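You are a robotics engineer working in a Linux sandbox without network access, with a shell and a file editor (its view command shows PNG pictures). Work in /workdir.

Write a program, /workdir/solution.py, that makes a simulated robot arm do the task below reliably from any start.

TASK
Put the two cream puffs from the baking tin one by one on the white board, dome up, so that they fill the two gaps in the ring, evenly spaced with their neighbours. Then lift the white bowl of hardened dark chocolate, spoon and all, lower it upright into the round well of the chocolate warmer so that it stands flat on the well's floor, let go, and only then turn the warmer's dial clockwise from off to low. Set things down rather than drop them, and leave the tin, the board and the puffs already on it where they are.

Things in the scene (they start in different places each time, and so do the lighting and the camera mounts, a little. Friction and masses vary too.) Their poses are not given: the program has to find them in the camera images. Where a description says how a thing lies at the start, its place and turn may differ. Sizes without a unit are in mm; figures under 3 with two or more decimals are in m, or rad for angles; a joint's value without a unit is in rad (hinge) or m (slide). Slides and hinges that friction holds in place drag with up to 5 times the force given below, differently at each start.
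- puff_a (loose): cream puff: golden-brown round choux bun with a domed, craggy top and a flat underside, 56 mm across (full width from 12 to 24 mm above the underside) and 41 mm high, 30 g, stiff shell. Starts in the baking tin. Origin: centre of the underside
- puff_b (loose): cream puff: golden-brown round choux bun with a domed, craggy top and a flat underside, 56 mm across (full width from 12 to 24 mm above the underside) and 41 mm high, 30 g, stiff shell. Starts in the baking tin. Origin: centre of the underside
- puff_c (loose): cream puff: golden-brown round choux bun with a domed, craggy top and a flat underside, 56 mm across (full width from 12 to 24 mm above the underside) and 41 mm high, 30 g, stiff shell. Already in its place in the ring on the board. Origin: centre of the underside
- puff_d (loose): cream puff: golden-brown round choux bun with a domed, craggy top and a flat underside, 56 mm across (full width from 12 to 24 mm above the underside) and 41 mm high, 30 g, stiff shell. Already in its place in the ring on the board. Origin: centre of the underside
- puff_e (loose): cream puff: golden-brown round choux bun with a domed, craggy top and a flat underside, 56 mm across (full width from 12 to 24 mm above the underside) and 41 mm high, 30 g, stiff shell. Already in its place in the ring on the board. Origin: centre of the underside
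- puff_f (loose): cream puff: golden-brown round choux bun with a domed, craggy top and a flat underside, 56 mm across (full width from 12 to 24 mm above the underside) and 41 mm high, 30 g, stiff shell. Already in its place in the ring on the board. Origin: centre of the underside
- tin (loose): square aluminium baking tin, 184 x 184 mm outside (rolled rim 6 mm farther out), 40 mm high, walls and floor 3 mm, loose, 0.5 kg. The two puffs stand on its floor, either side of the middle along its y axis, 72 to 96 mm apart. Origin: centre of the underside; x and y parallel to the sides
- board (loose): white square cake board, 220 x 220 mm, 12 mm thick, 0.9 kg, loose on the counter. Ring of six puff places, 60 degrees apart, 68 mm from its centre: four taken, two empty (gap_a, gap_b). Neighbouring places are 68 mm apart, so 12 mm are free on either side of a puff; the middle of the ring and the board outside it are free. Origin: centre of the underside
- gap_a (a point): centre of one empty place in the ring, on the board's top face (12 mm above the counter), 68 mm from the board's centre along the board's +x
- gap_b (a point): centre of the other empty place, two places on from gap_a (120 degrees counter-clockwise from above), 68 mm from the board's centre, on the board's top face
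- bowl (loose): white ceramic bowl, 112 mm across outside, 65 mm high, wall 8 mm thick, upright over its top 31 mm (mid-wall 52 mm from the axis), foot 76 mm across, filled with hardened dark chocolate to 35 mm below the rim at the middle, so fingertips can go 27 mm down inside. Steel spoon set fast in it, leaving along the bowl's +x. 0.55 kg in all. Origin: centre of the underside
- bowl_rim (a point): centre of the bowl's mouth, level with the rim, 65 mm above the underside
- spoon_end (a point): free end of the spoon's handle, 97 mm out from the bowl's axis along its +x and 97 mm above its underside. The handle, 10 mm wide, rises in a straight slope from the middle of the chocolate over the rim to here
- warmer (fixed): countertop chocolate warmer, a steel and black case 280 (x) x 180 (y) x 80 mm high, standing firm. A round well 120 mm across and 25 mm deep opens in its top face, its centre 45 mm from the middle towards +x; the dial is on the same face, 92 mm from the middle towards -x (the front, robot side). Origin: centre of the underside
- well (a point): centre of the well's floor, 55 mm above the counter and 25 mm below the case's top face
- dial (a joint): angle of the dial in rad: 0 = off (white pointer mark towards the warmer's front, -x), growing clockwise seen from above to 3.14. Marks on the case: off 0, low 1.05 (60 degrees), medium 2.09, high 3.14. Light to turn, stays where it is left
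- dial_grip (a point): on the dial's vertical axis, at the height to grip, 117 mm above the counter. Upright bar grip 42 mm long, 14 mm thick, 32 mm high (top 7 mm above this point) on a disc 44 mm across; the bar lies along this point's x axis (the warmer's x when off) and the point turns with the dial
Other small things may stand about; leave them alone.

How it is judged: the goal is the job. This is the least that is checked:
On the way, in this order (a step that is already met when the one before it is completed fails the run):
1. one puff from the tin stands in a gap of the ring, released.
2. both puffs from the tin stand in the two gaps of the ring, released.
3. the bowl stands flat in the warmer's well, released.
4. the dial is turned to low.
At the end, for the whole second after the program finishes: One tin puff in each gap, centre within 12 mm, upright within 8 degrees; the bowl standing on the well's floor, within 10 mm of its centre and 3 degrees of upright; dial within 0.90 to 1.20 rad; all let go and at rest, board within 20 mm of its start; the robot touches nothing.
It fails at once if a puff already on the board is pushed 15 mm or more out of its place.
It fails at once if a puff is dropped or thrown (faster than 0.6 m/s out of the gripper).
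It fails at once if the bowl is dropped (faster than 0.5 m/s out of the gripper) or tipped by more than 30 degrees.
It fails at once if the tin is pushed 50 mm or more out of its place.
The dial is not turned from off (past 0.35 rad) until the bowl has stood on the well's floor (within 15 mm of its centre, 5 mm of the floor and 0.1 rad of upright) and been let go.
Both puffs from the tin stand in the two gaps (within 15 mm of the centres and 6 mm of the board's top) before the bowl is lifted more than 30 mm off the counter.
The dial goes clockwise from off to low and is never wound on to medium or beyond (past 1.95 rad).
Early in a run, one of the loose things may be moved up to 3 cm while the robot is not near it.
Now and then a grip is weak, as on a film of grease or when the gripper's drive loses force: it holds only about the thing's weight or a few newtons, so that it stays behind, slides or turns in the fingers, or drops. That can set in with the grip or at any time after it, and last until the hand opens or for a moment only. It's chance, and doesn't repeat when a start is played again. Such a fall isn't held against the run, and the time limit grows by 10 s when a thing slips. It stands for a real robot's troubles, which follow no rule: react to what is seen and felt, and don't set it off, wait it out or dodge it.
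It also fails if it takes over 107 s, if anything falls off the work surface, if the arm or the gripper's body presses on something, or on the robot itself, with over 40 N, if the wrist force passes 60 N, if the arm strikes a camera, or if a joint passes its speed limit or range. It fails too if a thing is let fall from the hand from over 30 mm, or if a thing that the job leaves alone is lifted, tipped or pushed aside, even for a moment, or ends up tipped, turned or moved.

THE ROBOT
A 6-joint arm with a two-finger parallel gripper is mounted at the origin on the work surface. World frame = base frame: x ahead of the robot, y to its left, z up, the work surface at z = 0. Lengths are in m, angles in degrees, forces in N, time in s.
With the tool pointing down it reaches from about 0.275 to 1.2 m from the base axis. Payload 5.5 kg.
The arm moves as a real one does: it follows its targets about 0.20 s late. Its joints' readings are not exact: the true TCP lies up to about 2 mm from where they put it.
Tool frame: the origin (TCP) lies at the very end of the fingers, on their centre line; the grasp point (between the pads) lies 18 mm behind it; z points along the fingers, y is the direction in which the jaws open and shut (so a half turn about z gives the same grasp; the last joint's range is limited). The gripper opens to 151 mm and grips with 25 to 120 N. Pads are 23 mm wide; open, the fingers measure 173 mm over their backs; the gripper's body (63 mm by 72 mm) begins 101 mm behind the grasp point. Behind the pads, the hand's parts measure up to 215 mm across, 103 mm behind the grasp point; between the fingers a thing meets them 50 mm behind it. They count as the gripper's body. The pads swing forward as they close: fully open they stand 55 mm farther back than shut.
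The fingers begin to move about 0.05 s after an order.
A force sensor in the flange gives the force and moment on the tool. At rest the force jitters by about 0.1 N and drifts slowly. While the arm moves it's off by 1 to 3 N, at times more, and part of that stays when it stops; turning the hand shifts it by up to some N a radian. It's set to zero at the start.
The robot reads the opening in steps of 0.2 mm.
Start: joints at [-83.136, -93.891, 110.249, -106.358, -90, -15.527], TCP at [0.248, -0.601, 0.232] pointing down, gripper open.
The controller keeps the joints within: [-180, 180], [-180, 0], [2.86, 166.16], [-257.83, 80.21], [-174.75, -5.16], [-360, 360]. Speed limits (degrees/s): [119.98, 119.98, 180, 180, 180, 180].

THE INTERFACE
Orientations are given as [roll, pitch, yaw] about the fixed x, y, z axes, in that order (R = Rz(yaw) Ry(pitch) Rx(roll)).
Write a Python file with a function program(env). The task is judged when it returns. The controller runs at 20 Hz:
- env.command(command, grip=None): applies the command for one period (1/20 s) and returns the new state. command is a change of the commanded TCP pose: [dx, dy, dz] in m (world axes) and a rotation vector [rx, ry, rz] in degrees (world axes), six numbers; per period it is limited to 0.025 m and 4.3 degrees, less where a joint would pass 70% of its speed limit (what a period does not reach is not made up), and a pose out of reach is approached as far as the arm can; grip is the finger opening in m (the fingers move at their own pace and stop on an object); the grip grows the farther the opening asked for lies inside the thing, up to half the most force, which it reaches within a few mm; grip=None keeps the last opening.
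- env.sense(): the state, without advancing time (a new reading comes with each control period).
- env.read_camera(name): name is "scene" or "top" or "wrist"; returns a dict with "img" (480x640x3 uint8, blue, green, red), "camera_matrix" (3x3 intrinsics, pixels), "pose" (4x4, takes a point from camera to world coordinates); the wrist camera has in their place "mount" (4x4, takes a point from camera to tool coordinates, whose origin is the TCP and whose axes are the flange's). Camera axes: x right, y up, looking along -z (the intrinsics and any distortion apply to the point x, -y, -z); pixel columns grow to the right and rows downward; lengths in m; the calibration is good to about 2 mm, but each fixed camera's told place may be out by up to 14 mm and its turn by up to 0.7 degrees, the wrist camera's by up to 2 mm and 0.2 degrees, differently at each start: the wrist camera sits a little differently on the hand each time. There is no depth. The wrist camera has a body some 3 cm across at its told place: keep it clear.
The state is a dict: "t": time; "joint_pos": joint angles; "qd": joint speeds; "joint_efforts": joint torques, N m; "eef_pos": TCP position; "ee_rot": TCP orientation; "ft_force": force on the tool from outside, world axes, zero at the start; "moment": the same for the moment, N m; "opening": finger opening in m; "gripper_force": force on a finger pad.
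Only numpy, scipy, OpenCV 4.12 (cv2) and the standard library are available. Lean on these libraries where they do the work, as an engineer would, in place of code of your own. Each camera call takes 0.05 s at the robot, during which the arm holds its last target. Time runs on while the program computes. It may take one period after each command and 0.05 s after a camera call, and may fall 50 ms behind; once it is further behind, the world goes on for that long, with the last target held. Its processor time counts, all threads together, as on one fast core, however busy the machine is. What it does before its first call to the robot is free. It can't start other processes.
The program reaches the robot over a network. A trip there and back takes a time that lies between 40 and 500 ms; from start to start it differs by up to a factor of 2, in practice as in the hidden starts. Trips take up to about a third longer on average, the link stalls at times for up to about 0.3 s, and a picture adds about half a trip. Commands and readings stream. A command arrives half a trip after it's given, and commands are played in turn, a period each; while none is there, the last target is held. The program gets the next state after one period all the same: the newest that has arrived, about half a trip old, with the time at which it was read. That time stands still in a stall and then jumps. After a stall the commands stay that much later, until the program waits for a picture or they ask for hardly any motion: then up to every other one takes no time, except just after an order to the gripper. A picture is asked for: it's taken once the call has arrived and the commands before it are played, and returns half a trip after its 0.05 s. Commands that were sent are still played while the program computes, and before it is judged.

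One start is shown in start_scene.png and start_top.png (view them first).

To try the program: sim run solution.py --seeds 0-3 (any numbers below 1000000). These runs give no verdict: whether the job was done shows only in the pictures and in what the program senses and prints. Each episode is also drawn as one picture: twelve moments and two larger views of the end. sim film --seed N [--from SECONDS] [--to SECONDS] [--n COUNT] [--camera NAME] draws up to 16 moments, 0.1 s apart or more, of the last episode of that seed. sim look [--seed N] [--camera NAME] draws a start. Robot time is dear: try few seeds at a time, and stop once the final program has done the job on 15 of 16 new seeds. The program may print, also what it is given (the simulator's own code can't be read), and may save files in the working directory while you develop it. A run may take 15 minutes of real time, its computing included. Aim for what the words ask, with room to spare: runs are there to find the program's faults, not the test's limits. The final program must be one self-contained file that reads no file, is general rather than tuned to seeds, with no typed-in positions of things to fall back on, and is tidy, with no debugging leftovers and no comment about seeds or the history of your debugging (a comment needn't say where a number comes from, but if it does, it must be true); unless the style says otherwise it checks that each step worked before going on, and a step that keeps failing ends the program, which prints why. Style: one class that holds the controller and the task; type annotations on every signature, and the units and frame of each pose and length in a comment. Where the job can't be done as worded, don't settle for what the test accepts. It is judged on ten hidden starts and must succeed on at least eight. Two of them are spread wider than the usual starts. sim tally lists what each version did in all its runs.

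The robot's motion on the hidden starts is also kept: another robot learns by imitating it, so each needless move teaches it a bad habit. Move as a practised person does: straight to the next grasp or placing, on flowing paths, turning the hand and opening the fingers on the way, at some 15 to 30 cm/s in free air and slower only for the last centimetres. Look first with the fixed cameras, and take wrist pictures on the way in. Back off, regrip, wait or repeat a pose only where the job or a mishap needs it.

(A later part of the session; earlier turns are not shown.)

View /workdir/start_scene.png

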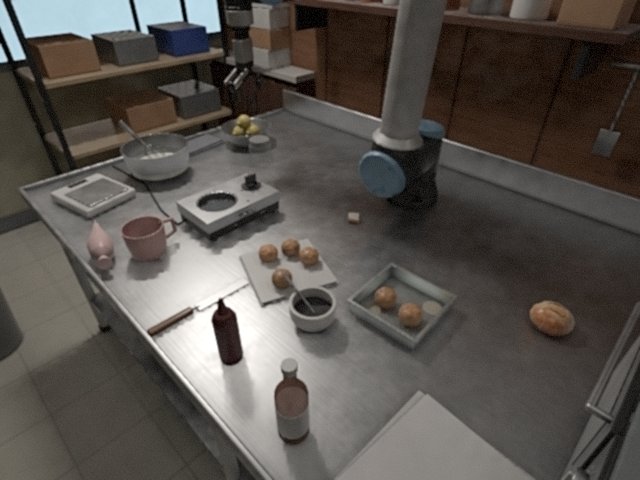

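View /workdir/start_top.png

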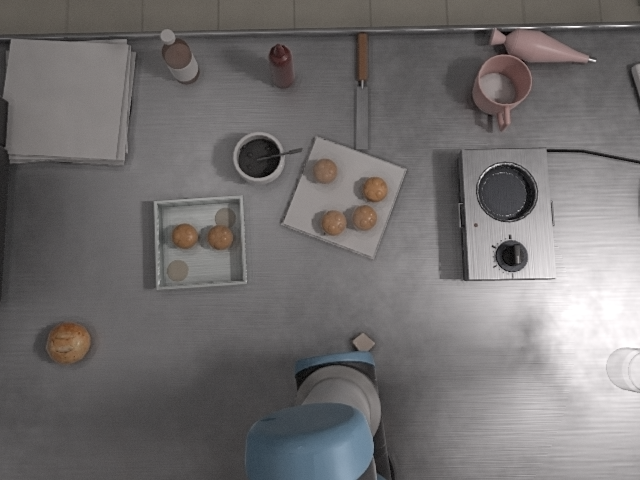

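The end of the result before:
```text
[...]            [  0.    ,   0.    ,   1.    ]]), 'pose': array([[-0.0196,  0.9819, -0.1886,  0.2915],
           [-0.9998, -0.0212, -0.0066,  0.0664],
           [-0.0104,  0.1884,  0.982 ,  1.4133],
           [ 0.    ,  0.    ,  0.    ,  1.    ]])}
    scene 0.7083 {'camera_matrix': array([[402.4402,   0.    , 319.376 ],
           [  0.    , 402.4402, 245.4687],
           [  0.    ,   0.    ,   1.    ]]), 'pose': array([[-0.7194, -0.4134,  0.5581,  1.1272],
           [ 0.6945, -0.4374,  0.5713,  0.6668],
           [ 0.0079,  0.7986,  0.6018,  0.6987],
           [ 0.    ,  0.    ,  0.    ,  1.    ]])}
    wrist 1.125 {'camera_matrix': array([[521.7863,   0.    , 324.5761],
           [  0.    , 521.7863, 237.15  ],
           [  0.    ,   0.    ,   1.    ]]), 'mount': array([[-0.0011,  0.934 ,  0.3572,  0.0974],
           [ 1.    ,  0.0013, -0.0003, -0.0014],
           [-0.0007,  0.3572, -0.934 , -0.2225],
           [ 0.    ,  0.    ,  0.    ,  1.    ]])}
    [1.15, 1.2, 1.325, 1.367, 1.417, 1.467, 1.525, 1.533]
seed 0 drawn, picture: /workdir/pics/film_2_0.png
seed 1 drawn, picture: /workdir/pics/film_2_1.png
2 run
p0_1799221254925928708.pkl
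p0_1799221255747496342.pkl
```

```bash
cd /workdir; mkdir -p tops; for s in $(seq 10 49); do p=$(sim look --seed $s --camera top | sed 's/picture: //'); mv $p tops/top_$s.png; done; python3 -c "
import cv2,numpy as np
I=[cv2.imread(f'tops/top_{i}.png')[80:400,60:620] for i in range(10,50)]
I=[cv2.resize(i,None,fx=.7,fy=.7,interpolation=cv2.INTER_AREA) for i in I]
cv2.imwrite('m.png',np.vstack([np.hstack(I[k*5:k*5+5]) for k in range(8)]))"
```

View /workdir/m.png

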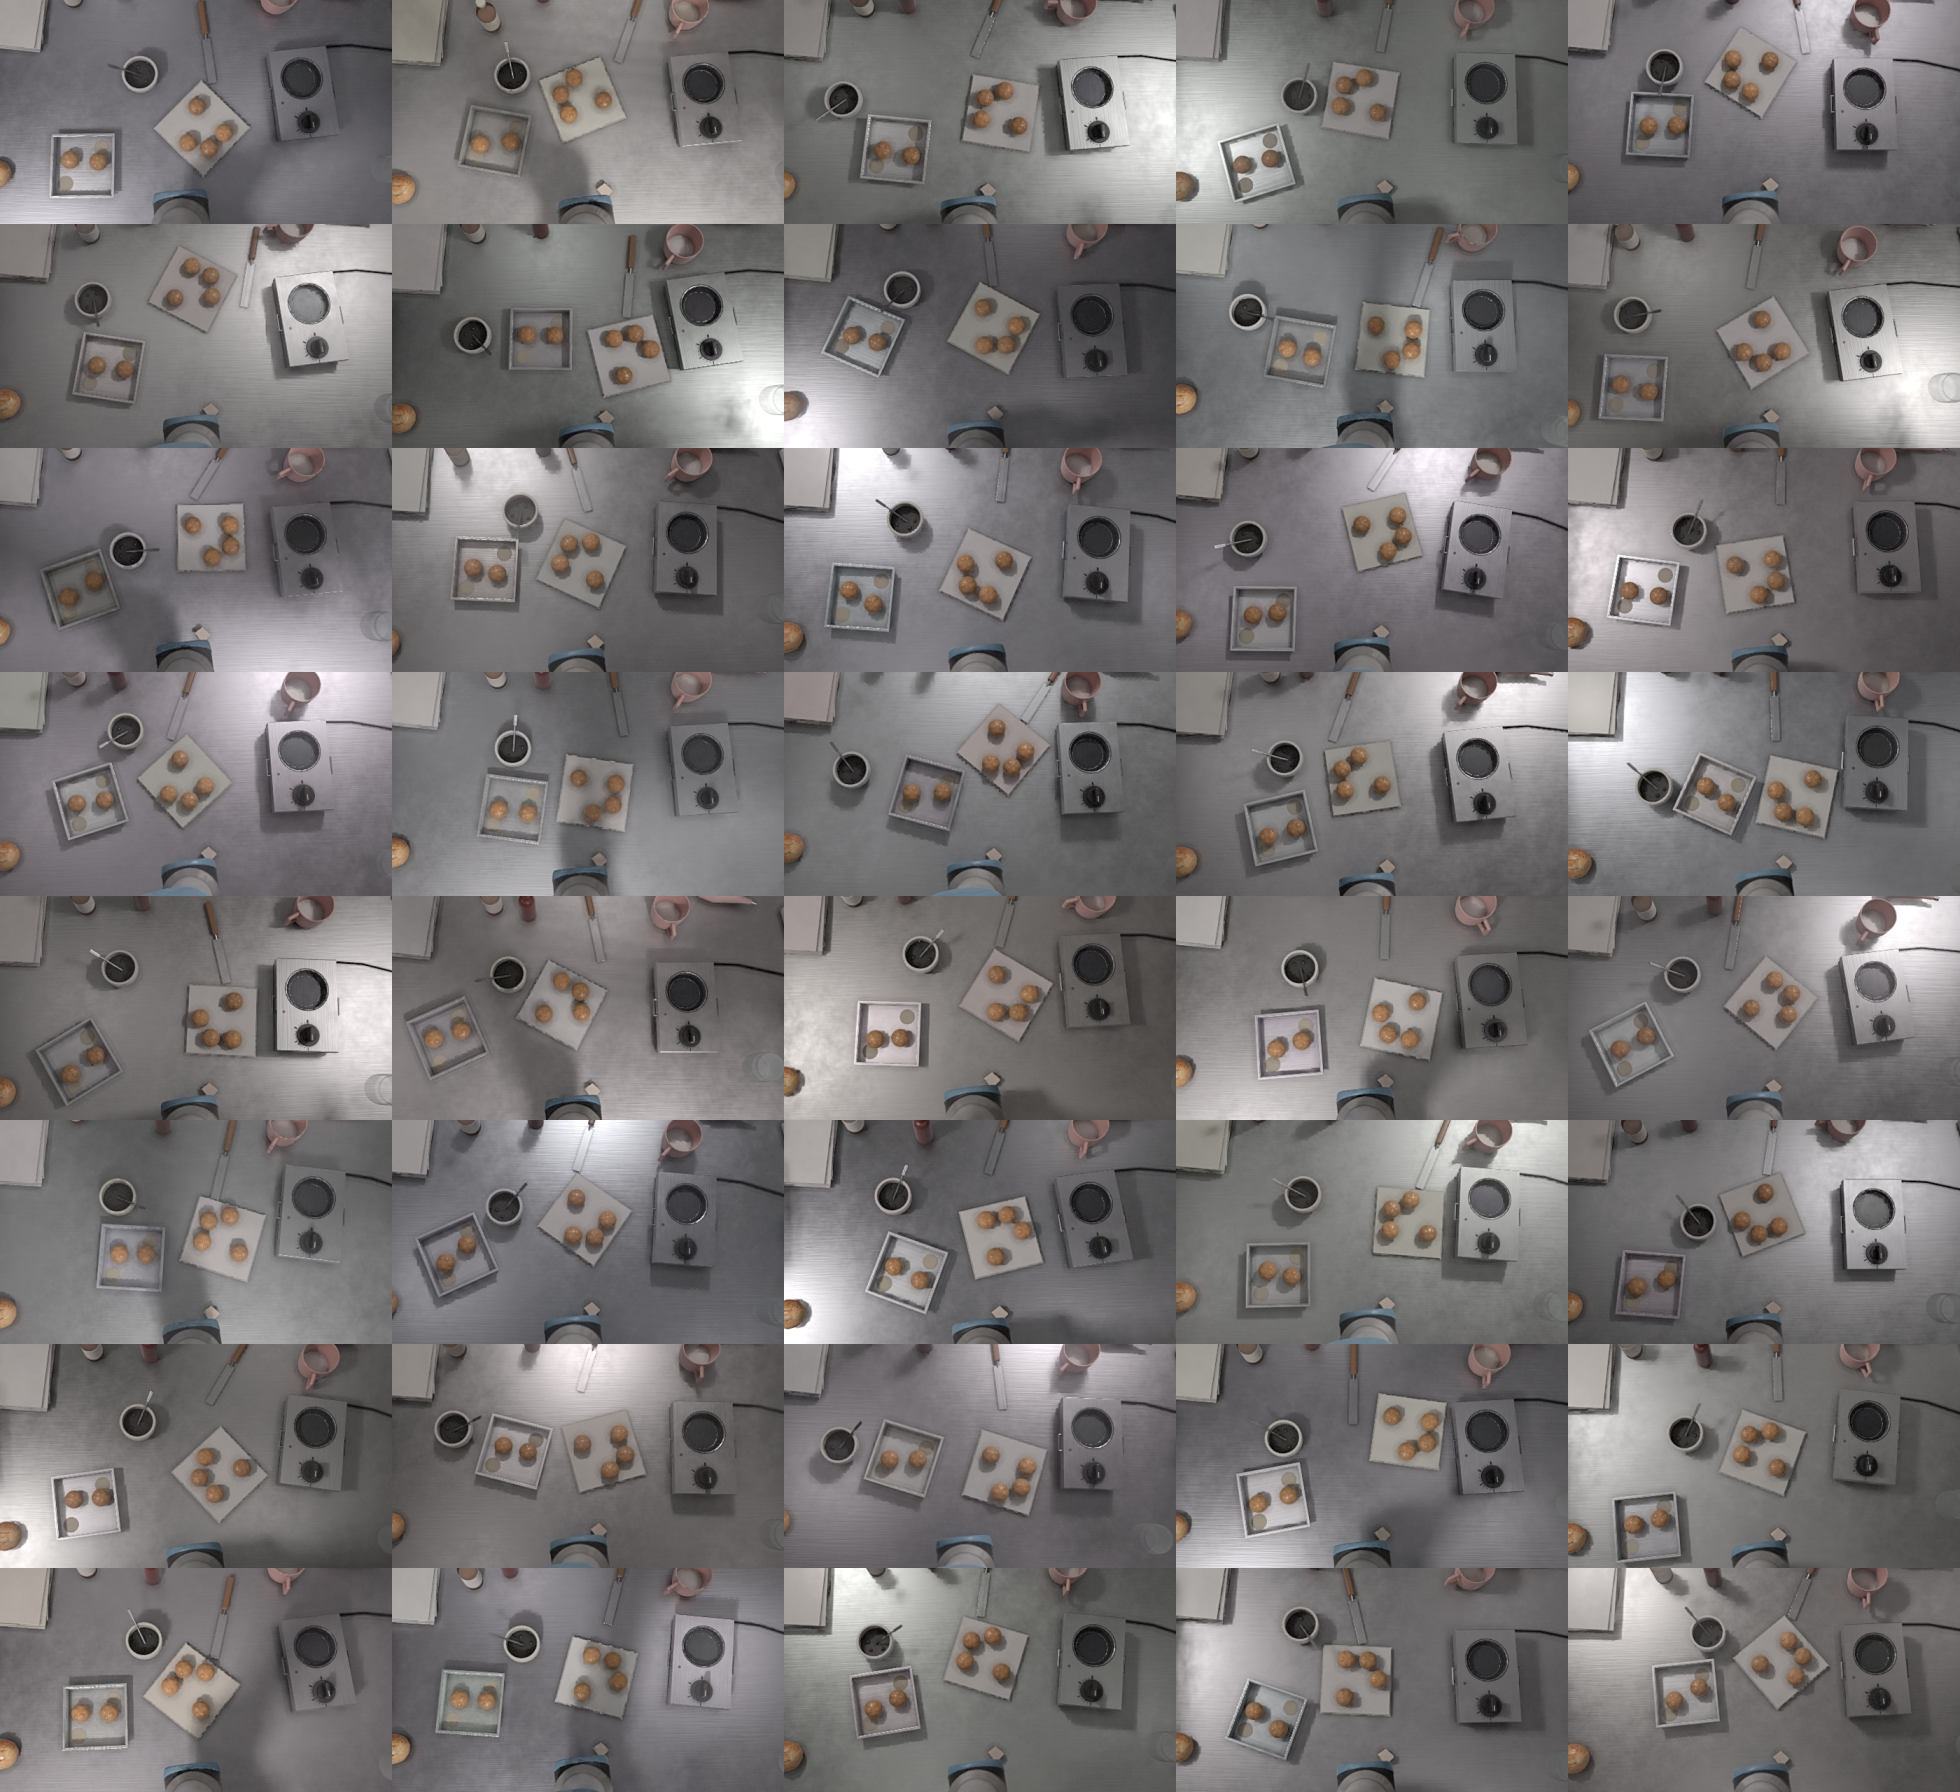

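```bash
cd /workdir; python3 -c "
import cv2,numpy as np
I=[cv2.imread(f'tops/top_{i}.png')[110:340,130:600] for i in (21,13,15,47,43,29)]
I=[cv2.resize(i,None,fx=2,fy=2,interpolation=cv2.INTER_CUBIC) for i in I]
cv2.imwrite('m.png',np.vstack([np.hstack(I[k*2:k*2+2]) for k in range(3)]))"
```

View /workdir/m.png

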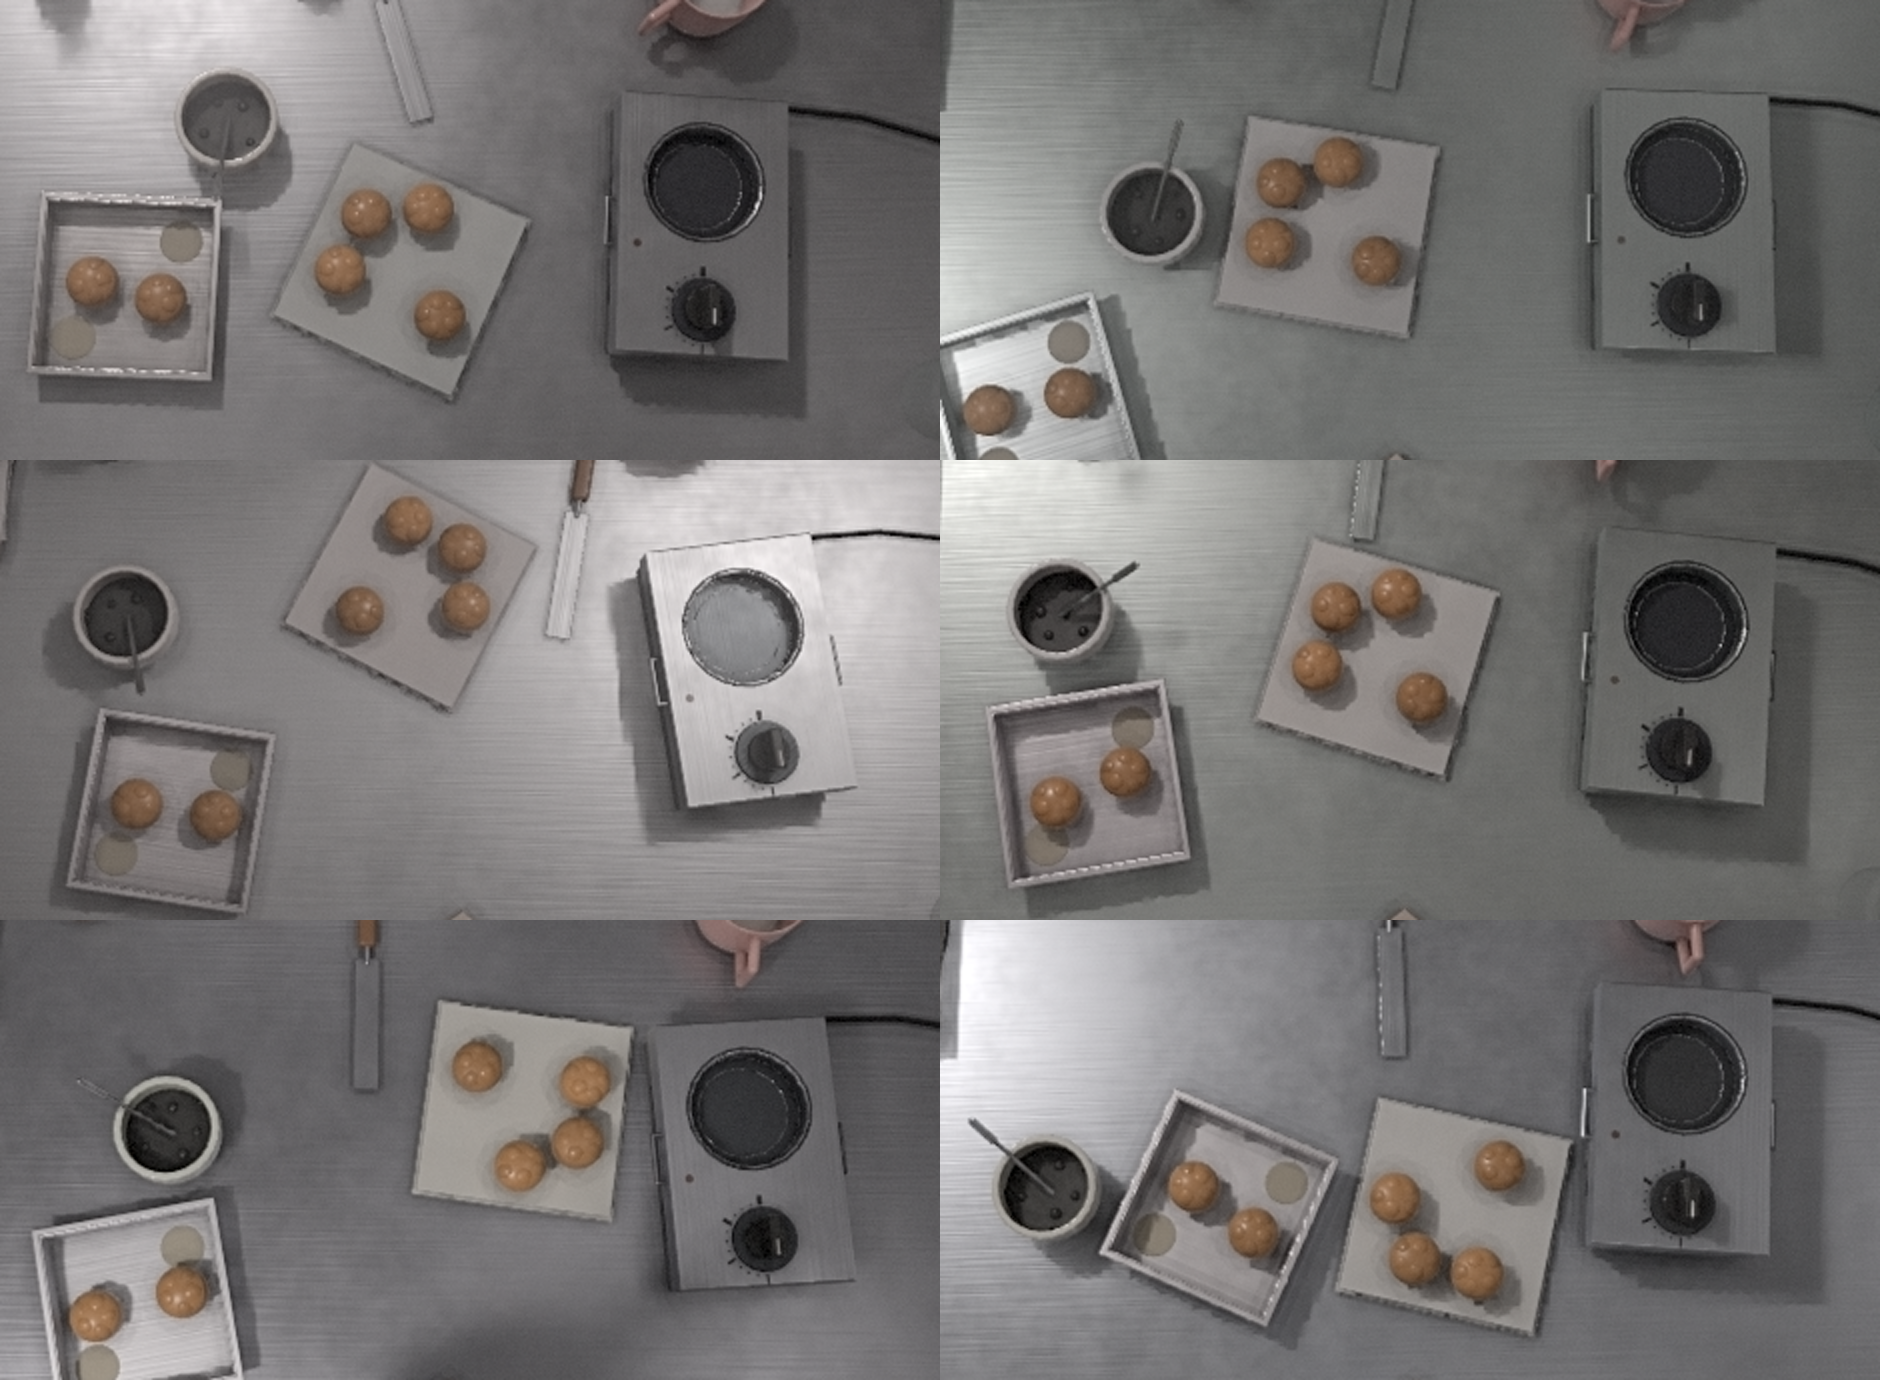

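```bash
cd /workdir; cat > vis.py <<'E'
import cv2,numpy as np,itertools
from scipy import ndimage
def make_view(img,K,pose):
    return {"img":img,"P":K@np.diag([1,-1,-1.])@np.linalg.inv(pose)[:3],"eye":pose[:3,3]}
def project(v,pts):
    h=np.asarray(pts)@v["P"][:,:3].T+v["P"][:,3]
    return h[...,:2]/h[...,2:]
def plane_H(v,z):
    P=v["P"]; return np.column_stack([P[:,0],P[:,1],P[:,2]*z+P[:,3]])
def back(v,px,z):
    px=np.asarray(px,float)
    return cv2.perspectiveTransform(px.reshape(-1,1,2),np.linalg.inv(plane_H(v,z))).reshape(px.shape)
def rectify(v,img,lo,hi,z,res):
    A=np.array([[res,0,lo[0]],[0,res,lo[1]],[0,0,1]])
    size=tuple(int(round(a)) for a in (np.array(hi)-lo)/res+1)
    return cv2.warpPerspective(img,plane_H(v,z)@A,size,flags=cv2.INTER_LINEAR|cv2.WARP_INVERSE_MAP,borderMode=cv2.BORDER_REPLICATE)
def grad(v,lo,hi,z,res,eps=0.04):
    g=np.log(cv2.cvtColor(v["img"],cv2.COLOR_BGR2GRAY).astype(np.float32)+10)
    r=cv2.GaussianBlur(rectify(v,g,lo,hi,z,res),(0,0),0.8)
    gx=cv2.Sobel(r,-1,1,0,scale=1/8);gy=cv2.Sobel(r,-1,0,1,scale=1/8)
    n=np.sqrt(gx*gx+gy*gy+eps*eps)
    return gx/n,gy/n
def ring(gx,gy,r,signed=True):
    n=int(r+3); y,x=np.mgrid[-n:n+1,-n:n+1].astype(np.float32); d=np.hypot(x,y)+1e-6
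    w=np.exp(-.5*((d-r)/.8)**2); w/=w.sum(); c=x/d;s=y/d
    if signed: return cv2.filter2D(gx,-1,w*c)+cv2.filter2D(gy,-1,w*s)
    return cv2.filter2D(gx*gx-gy*gy,-1,w*(c*c-s*s))+cv2.filter2D(2*gx*gy,-1,w*2*c*s)
def orange(img):
    b,g,r=cv2.split(cv2.GaussianBlur(img,(0,0),0.7).astype(np.float32))
    return (r-b)/(r+b+10),(g-b)/(r-b+1e-3)
E
cat > t1.py <<'E'
from vis import *
import pickle,glob
d=pickle.load(open(sorted(glob.glob('data/p0*'))[0],'rb'))['top']
out=[]
for s in (21,13,15,47,43,29):
    v=make_view(cv2.imread(f'tops/top_{s}.png'),d['camera_matrix'],d['pose'])
    o,h=orange(v['img'])
    out.append(np.hstack([v['img'],cv2.applyColorMap(np.clip(o*400,0,255).astype(np.uint8),cv2.COLORMAP_JET),cv2.applyColorMap(np.clip(h*255*(o>.12),0,255).astype(np.uint8),cv2.COLORMAP_JET)])[30:380])
cv2.imwrite('m.png',np.vstack(out[:4]))
lo=np.array([.2,-.65]);hi=np.array([.95,.65])
for s in range(10,50):
    v=make_view(cv2.imread(f'tops/top_{s}.png'),d['camera_matrix'],d['pose'])
    gx,gy=grad(v,lo,hi,.065,.002)
    def peaks(S,n=3):
        S=S.copy();o=[]
        for i in range(n):
            _,m,_,l=cv2.minMaxLoc(S);o.append((round(m,2),*(lo+np.array(l)*.002).round(3).tolist()));cv2.circle(S,l,15,-1,-1)
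        return o
    B=ring(gx,gy,24)+.5*ring(gx,gy,28,False)
    gx,gy=grad(v,lo,hi,.08,.002)
    print(s,peaks(B,2),'|',peaks(ring(gx,gy,31.5),2),'|',peaks(ring(gx,gy,16),2))
E
python3 t1.py
```

View /workdir/m.png

```text
10 [(1.35, 0.628, 0.188), (0.58, 0.332, 0.61)] | [(0.88, 0.594, -0.306), (0.4, 0.45, -0.266)] | [(0.87, 0.462, -0.318), (0.68, 0.364, 0.304)]
11 [(1.28, 0.626, 0.248), (0.59, 0.574, -0.334)] | [(0.78, 0.576, -0.338), (0.38, 0.602, 0.24)] | [(0.94, 0.446, -0.348), (0.75, 0.824, 0.328)]
12 [(1.26, 0.554, 0.436), (0.64, 0.848, -0.314)] | [(0.92, 0.568, -0.328), (0.48, 0.824, -0.268)] | [(0.93, 0.434, -0.334), (0.71, 0.454, -0.092)]
13 [(1.18, 0.56, 0.24), (0.85, 0.292, 0.59)] | [(0.89, 0.582, -0.328), (0.47, 0.548, 0.216)] | [(0.92, 0.446, -0.326), (0.71, 0.586, 0.092)]
14 [(1.35, 0.654, 0.322), (0.64, 0.742, -0.284)] | [(0.94, 0.57, -0.288), (0.54, 0.816, -0.326)] | [(0.89, 0.43, -0.286), (0.77, 0.658, -0.004)]
15 [(1.25, 0.626, 0.334), (0.55, 0.878, -0.32)] | [(0.92, 0.592, -0.328), (0.48, 0.832, -0.274)] | [(0.9, 0.458, -0.344), (0.72, 0.616, 0.082)]
16 [(1.27, 0.516, 0.37), (0.55, 0.588, -0.322)] | [(0.93, 0.584, -0.332), (0.38, 0.76, -0.27)] | [(0.89, 0.452, -0.348), (0.77, 0.38, -0.078)]
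17 [(1.36, 0.658, 0.256), (0.8, 0.306, 0.59)] | [(0.81, 0.558, -0.32), (0.36, 0.63, 0.254)] | [(0.88, 0.422, -0.326), (0.72, 0.49, 0.32)]
18 [(1.31, 0.588, 0.4), (0.54, 0.59, -0.33)] | [(0.91, 0.572, -0.32), (0.36, 0.806, -0.302)] | [(0.91, 0.438, -0.322), (0.74, 0.53, 0.004)]
19 [(1.28, 0.58, 0.42), (0.54, 0.798, -0.296)] | [(0.93, 0.55, -0.286), (0.37, 0.752, -0.26)] | [(0.94, 0.418, -0.298), (0.79, 0.552, 0.028)]
20 [(1.35, 0.538, 0.224), (0.58, 0.572, -0.308)] | [(0.8, 0.57, -0.32), (0.38, 0.812, -0.636)] | [(0.92, 0.438, -0.328), (0.68, 0.612, 0.03)]
21 [(1.18, 0.666, 0.224), (0.57, 0.828, -0.322)] | [(0.87, 0.58, -0.282), (0.52, 0.65, 0.212)] | [(0.89, 0.442, -0.278), (0.71, 0.482, 0.36)]
22 [(1.27, 0.64, 0.246), (0.56, 0.574, -0.362)] | [(0.9, 0.562, -0.342), (0.61, 0.618, 0.236)] | [(0.9, 0.424, -0.33), (0.7, 0.494, -0.058)]
23 [(1.34, 0.58, 0.398), (0.64, 0.748, -0.334)] | [(0.91, 0.576, -0.31), (0.46, 0.78, -0.35)] | [(0.92, 0.438, -0.288), (0.77, 0.606, 0.048)]
24 [(1.16, 0.602, 0.248), (0.83, 0.298, 0.59)] | [(0.85, 0.582, -0.354), (0.54, 0.588, 0.228)] | [(0.94, 0.446, -0.36), (0.75, 0.398, 0.326)]
25 [(1.32, 0.68, 0.232), (0.62, 0.74, -0.27)] | [(0.91, 0.6, -0.3), (0.55, 0.808, -0.322)] | [(0.89, 0.46, -0.304), (0.68, 0.886, 0.406)]
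26 [(1.37, 0.622, 0.246), (0.44, 0.584, -0.322)] | [(0.89, 0.584, -0.332), (0.38, 0.638, 0.242)] | [(0.89, 0.452, -0.338), (0.62, 0.522, 0.04)]
27 [(1.31, 0.558, 0.412), (0.74, 0.834, -0.322)] | [(0.86, 0.596, -0.318), (0.43, 0.812, -0.314)] | [(0.92, 0.456, -0.322), (0.69, 0.672, -0.038)]
28 [(1.27, 0.592, 0.284), (0.79, 0.746, -0.266)] | [(0.93, 0.576, -0.306), (0.52, 0.816, -0.32)] | [(0.92, 0.436, -0.316), (0.67, 0.898, 0.346)]
29 [(1.2, 0.504, 0.354), (0.58, 0.84, -0.354)] | [(0.87, 0.606, -0.328), (0.6, 0.49, 0.332)] | [(0.88, 0.47, -0.32), (0.68, 0.508, -0.134)]
30 [(1.29, 0.636, 0.25), (0.65, 0.392, -0.324)] | [(0.94, 0.548, -0.322), (0.43, 0.8, -0.33)] | [(0.9, 0.412, -0.312), (0.75, 0.518, -0.094)]
31 [(1.31, 0.616, 0.26), (0.6, 0.54, -0.272)] | [(0.78, 0.548, -0.286), (0.41, 0.768, -0.642)] | [(0.94, 0.41, -0.282), (0.66, 0.872, 0.318)]
32 [(1.34, 0.68, 0.198), (0.84, 0.296, 0.6)] | [(0.87, 0.628, -0.33), (0.42, 0.314, 0.594)] | [(0.92, 0.49, -0.34), (0.76, 0.416, 0.25)]
33 [(1.34, 0.634, 0.238), (0.62, 0.324, 0.596)] | [(0.91, 0.564, -0.34), (0.41, 0.416, -0.296)] | [(0.77, 0.41, 0.224), (0.72, 0.388, 0.298)]
34 [(1.33, 0.616, 0.266), (0.75, 0.722, -0.282)] | [(0.88, 0.574, -0.322), (0.49, 0.776, -0.346)] | [(0.89, 0.44, -0.338), (0.66, 0.85, 0.394)]
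35 [(1.33, 0.622, 0.256), (0.5, 0.468, -0.312)] | [(0.89, 0.598, -0.34), (0.38, 0.54, -0.054)] | [(0.79, 0.462, -0.324), (0.6, 0.442, -0.108)]
36 [(1.32, 0.59, 0.272), (0.63, 0.822, -0.298)] | [(0.85, 0.584, -0.282), (0.46, 0.568, 0.262)] | [(0.84, 0.444, -0.272), (0.71, 0.602, 0.05)]
37 [(1.39, 0.624, 0.284), (0.84, 0.27, 0.582)] | [(0.87, 0.582, -0.318), (0.41, 0.88, 0.406)] | [(0.89, 0.448, -0.34), (0.7, 0.426, -0.032)]
38 [(1.3, 0.63, 0.228), (0.6, 0.828, -0.388)] | [(0.92, 0.6, -0.342), (0.47, 0.812, -0.37)] | [(0.9, 0.46, -0.33), (0.58, 0.49, -0.148)]
39 [(1.26, 0.542, 0.216), (0.6, 0.814, -0.208)] | [(0.94, 0.564, -0.316), (0.54, 0.824, -0.23)] | [(0.93, 0.43, -0.316), (0.78, 0.62, 0.014)]
40 [(1.37, 0.616, 0.194), (0.79, 0.276, 0.578)] | [(0.89, 0.58, -0.344), (0.35, 0.594, 0.184)] | [(0.87, 0.446, -0.328), (0.75, 0.384, 0.296)]
41 [(1.36, 0.6, 0.432), (0.55, 0.854, -0.356)] | [(0.9, 0.568, -0.332), (0.43, 0.586, 0.41)] | [(0.84, 0.428, -0.332), (0.7, 0.534, 0.272)]
42 [(1.26, 0.548, 0.448), (0.61, 0.85, -0.32)] | [(0.87, 0.584, -0.326), (0.49, 0.832, -0.304)] | [(0.81, 0.442, -0.32), (0.62, 0.498, -0.014)]
43 [(1.39, 0.566, 0.288), (0.59, 0.304, 0.606)] | [(0.93, 0.568, -0.332), (0.38, 0.418, -0.288)] | [(0.86, 0.43, -0.338), (0.81, 0.392, 0.262)]
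44 [(1.13, 0.58, 0.258), (0.68, 0.6, -0.298)] | [(0.85, 0.602, -0.302), (0.54, 0.564, 0.246)] | [(0.95, 0.466, -0.29), (0.65, 0.318, 0.322)]
45 [(1.3, 0.632, 0.174), (0.52, 0.306, 0.584)] | [(0.91, 0.594, -0.346), (0.43, 0.848, -0.266)] | [(0.73, 0.458, -0.372), (0.59, 0.408, 0.002)]
46 [(1.34, 0.622, 0.218), (0.48, 0.614, -0.348)] | [(0.93, 0.596, -0.334), (0.45, 0.802, -0.298)] | [(0.87, 0.462, -0.322), (0.65, 0.494, -0.072)]
47 [(1.24, 0.634, 0.34), (0.57, 0.596, -0.326)] | [(0.9, 0.6, -0.328), (0.55, 0.614, 0.328)] | [(0.87, 0.462, -0.316), (0.74, 0.52, -0.05)]
48 [(1.3, 0.686, 0.236), (0.7, 0.31, 0.59)] | [(0.89, 0.556, -0.328), (0.47, 0.388, -0.328)] | [(0.9, 0.416, -0.332), (0.66, 0.448, 0.096)]
49 [(1.19, 0.658, 0.188), (0.59, 0.426, 0.294)] | [(0.89, 0.576, -0.318), (0.47, 0.634, 0.178)] | [(0.89, 0.438, -0.326), (0.66, 0.546, 0.024)]
```

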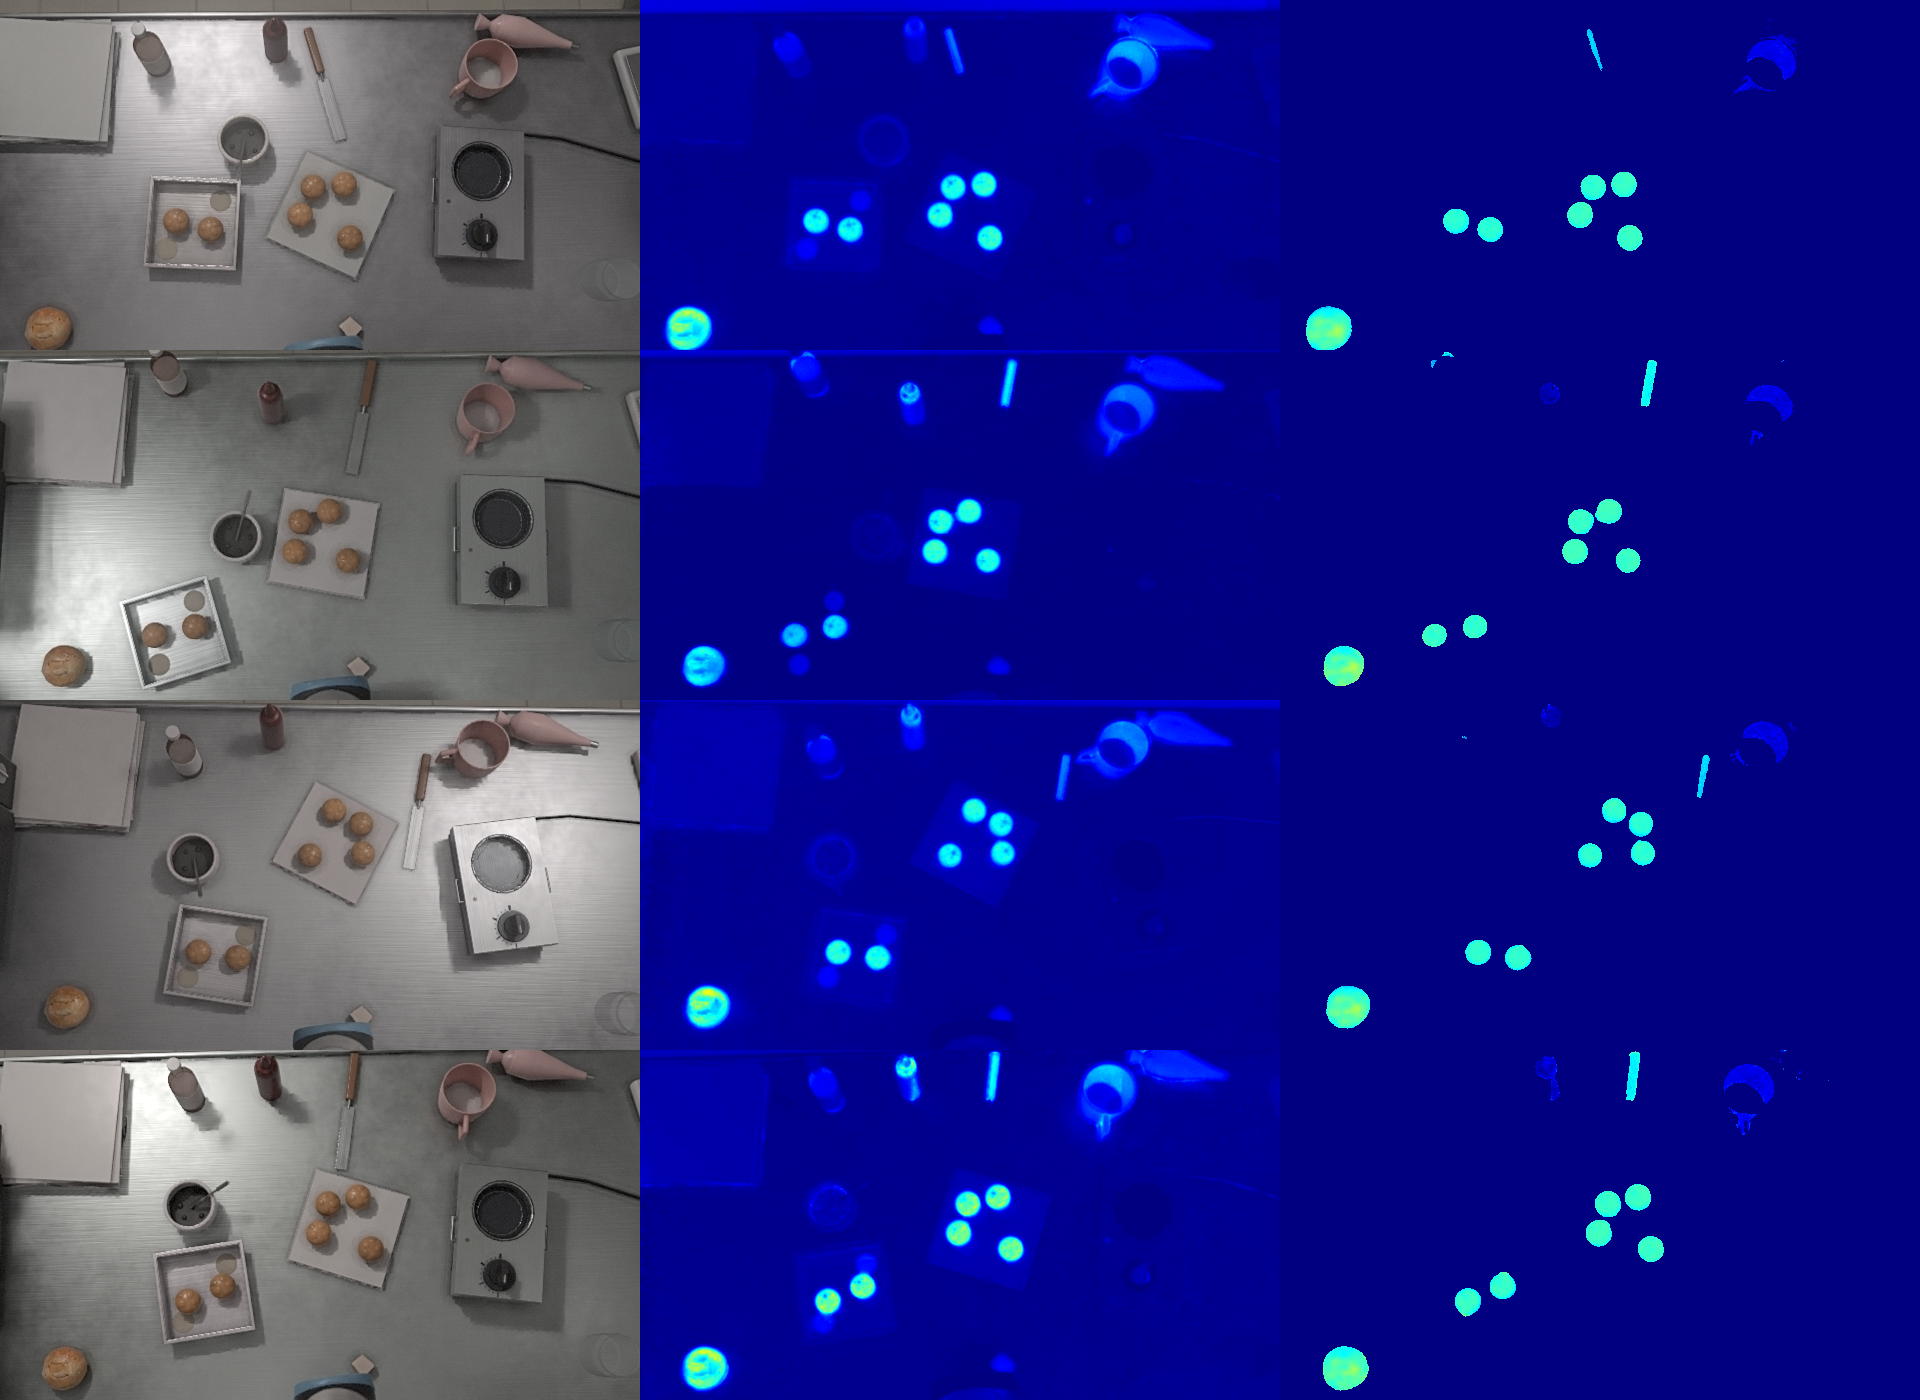

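```bash
cd /workdir; (cat vis.py; cat <<'E'
import pickle,time
from scipy.spatial.transform import Rotation as Rot
def program(env):
    np.set_printoptions(precision=4,suppress=True)
    cv2.setNumThreads(1)
    log=[];pics=[]
    s=env.sense(); cur=np.array([*s['eef_pos'],s['ee_rot'][2]])
    def step(p,grip=None):
        nonlocal cur
        d=p-cur; s=env.command([*d[:3],0,0,d[3]],grip); cur=p.copy(); log.append((p.copy(),grip,s)); return s
    def go(p,grip=None,v=.25,hold=0):
        p=np.array(p,float);a=cur.copy()
        n=int(max(np.linalg.norm(p[:3]-a[:3])/v*1.5,abs(p[3]-a[3])/50,.3)*20)+1
        for i in range(1,n+1):
            u=i/n; step(a+(p-a)*u*u*(3-2*u),grip)
        for i in range(hold): step(p,grip)
    def pic(tag,n='wrist'):
        t0=env.sense()['t'];c=env.read_camera(n); s=env.sense(); pics.append((tag,n,c,s)); print(tag,t0,s['t'],s['eef_pos']-cur[:3],s['opening'])
    c=env.read_camera('top'); pics.append(('top','top',c,s)); v=make_view(c['img'],c['camera_matrix'],c['pose'])
    lo=np.array([.2,-.65]);hi=np.array([.95,.65])
    pk=lambda S: lo+np.array(cv2.minMaxLoc(S)[3])*.002
    gx,gy=grad(v,lo,hi,.065,.002); bowl=pk(ring(gx,gy,24)+.5*ring(gx,gy,28,False))
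    gx,gy=grad(v,lo,hi,.08,.002); well=pk(ring(gx,gy,31.5)); dial=well-[.137,0]
    o,h=orange(v['img']); n,l,st,ce=cv2.connectedComponentsWithStats(((o>.17)&(h>.25)).astype(np.uint8))
    pf=back(v,ce[(st[:,4]>330)&(st[:,4]<650)&(st[:,3]<32)],.028); pf=pf[np.argsort(pf[:,1])]; print(pf,bowl,well)
    board=pf[:4].mean(0);tin=pf[4:].mean(0)
    go([*(well+dial)/2,.23,-90],.08,hold=6);pic('warmer')
    go([*dial,.16,-90],.05,hold=6);pic('dial')
    go([*dial,.16,0],.05,hold=6);pic('dial0')
    go([*board,.16,0],.056,hold=6);pic('board')
    go([*board,.10,0],.056,hold=6);pic('board2')
    go([*pf[4],.12,-90],.08,hold=6);pic('tin')
    go([*pf[4],.07,-90],.08,hold=6);pic('tin2')
    go([*pf[4],.16,-90],.08)
    go([*bowl,.16,-90],.14,hold=6);pic('bowl');pic('sc','scene')
    go([*bowl,.12,-90],.14,hold=6);pic('bowl2')
    go([*bowl,.16,-90],.14)
    P=[.28,-.25]
    go([*P,.16,-90],.151)
    go([*P,.05,-90],.151)
    for g in (.151,.13,.112,.09,.07,.056,.03,.014,0):
        go(cur,g,hold=6);pic(f'g{g}')
    for g in (0,.056):
        go([*P,.006 if g==0 else .0,-90],g,v=.1,hold=10); f0=env.sense()['ft_force'][2]
        while cur[2]>-.02:
            s=step(cur-[0,0,.00012,0])
            if s['ft_force'][2]-f0>6:break
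        print('touch',g,cur[2],s['eef_pos'],s['ft_force'])
        go(cur+[0,0,.015,0],v=.1)
    pickle.dump((log,pics),open(f"data/p1_{time.time_ns()}.pkl","wb"))
E
) > probe1.py
sed -i 's/go(\[\*P,.006 if g==0 else .0,-90\]/go([*P,.005,-90]/' probe1.py
sim run probe1.py --seeds 21
```

```text
seed 21: stopped at 37.88 s: the force at the wrist passed 60 N (37.88 s, 0.05 s of it while the program computed)
  peaks (forces smoothed over 0.04 s; joint_speed as a share of its limit): {'wrist_N': 61.14, 'joint_speed': 0.52}
  printed:
    [[ 0.4809 -0.0292]
     [ 0.5995 -0.0201]
     [ 0.5941  0.0483]
     [ 0.5332  0.078 ]
     [ 0.5055  0.274 ]
     [ 0.5255  0.3483]] [0.698 0.2  ] [ 0.614 -0.308]
    warmer 3.175 3.675 [-0.0001 -0.0001  0.    ] 0.08004
    dial 4.5667 5.0167 [0.0002 0.     0.0002] 0.04991
    dial0 7.1667 7.625 [-0. -0. -0.] 0.04991
    board 9.8333 10.4583 [-0.     -0.0001 -0.    ] 0.05589
    board2 11.1583 11.6167 [-0.      0.      0.0003] 0.05589
    tin 13.7583 14.2 [ 0.     -0.0001 -0.    ] 0.08004
    tin2 14.875 15.2833 [-0.     -0.      0.0003] 0.08004
    bowl 17.35 17.825 [-0.0002  0.0001 -0.    ] 0.14007
    sc 17.825 18.2667 [-0. -0.  0.] 0.14007
    bowl2 18.9083 19.325 [-0.0001 -0.      0.0004] 0.14007
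    g0.151 24.7167 25.15 [-0. -0.  0.] 0.15088000000000001
    g0.13 25.7917 26.225 [-0. -0. -0.] 0.12995
    g0.112 26.8667 27.3417 [-0.  0. -0.] 0.11201
    g0.09 27.9583 28.425 [-0.  0. -0.] 0.08993
    g0.07 29.0833 29.525 [-0. -0. -0.] 0.06992
    g0.056 30.125 30.6167 [-0. -0.  0.] 0.05589
    g0.03 31.2667 31.725 [ 0. -0.  0.] 0.0299
    g0.014 32.35 32.8417 [-0. -0. -0.] 0.01403
    g0 33.4917 33.9667 [-0. -0.  0.] 0.0
    touch 0 -0.0007600000000000016 [ 0.28   -0.2501  0.0007] [-2.4405  6.9486 16.0892]
seed 21 drawn, picture: /workdir/pics/film_3_21.png
1 run
```

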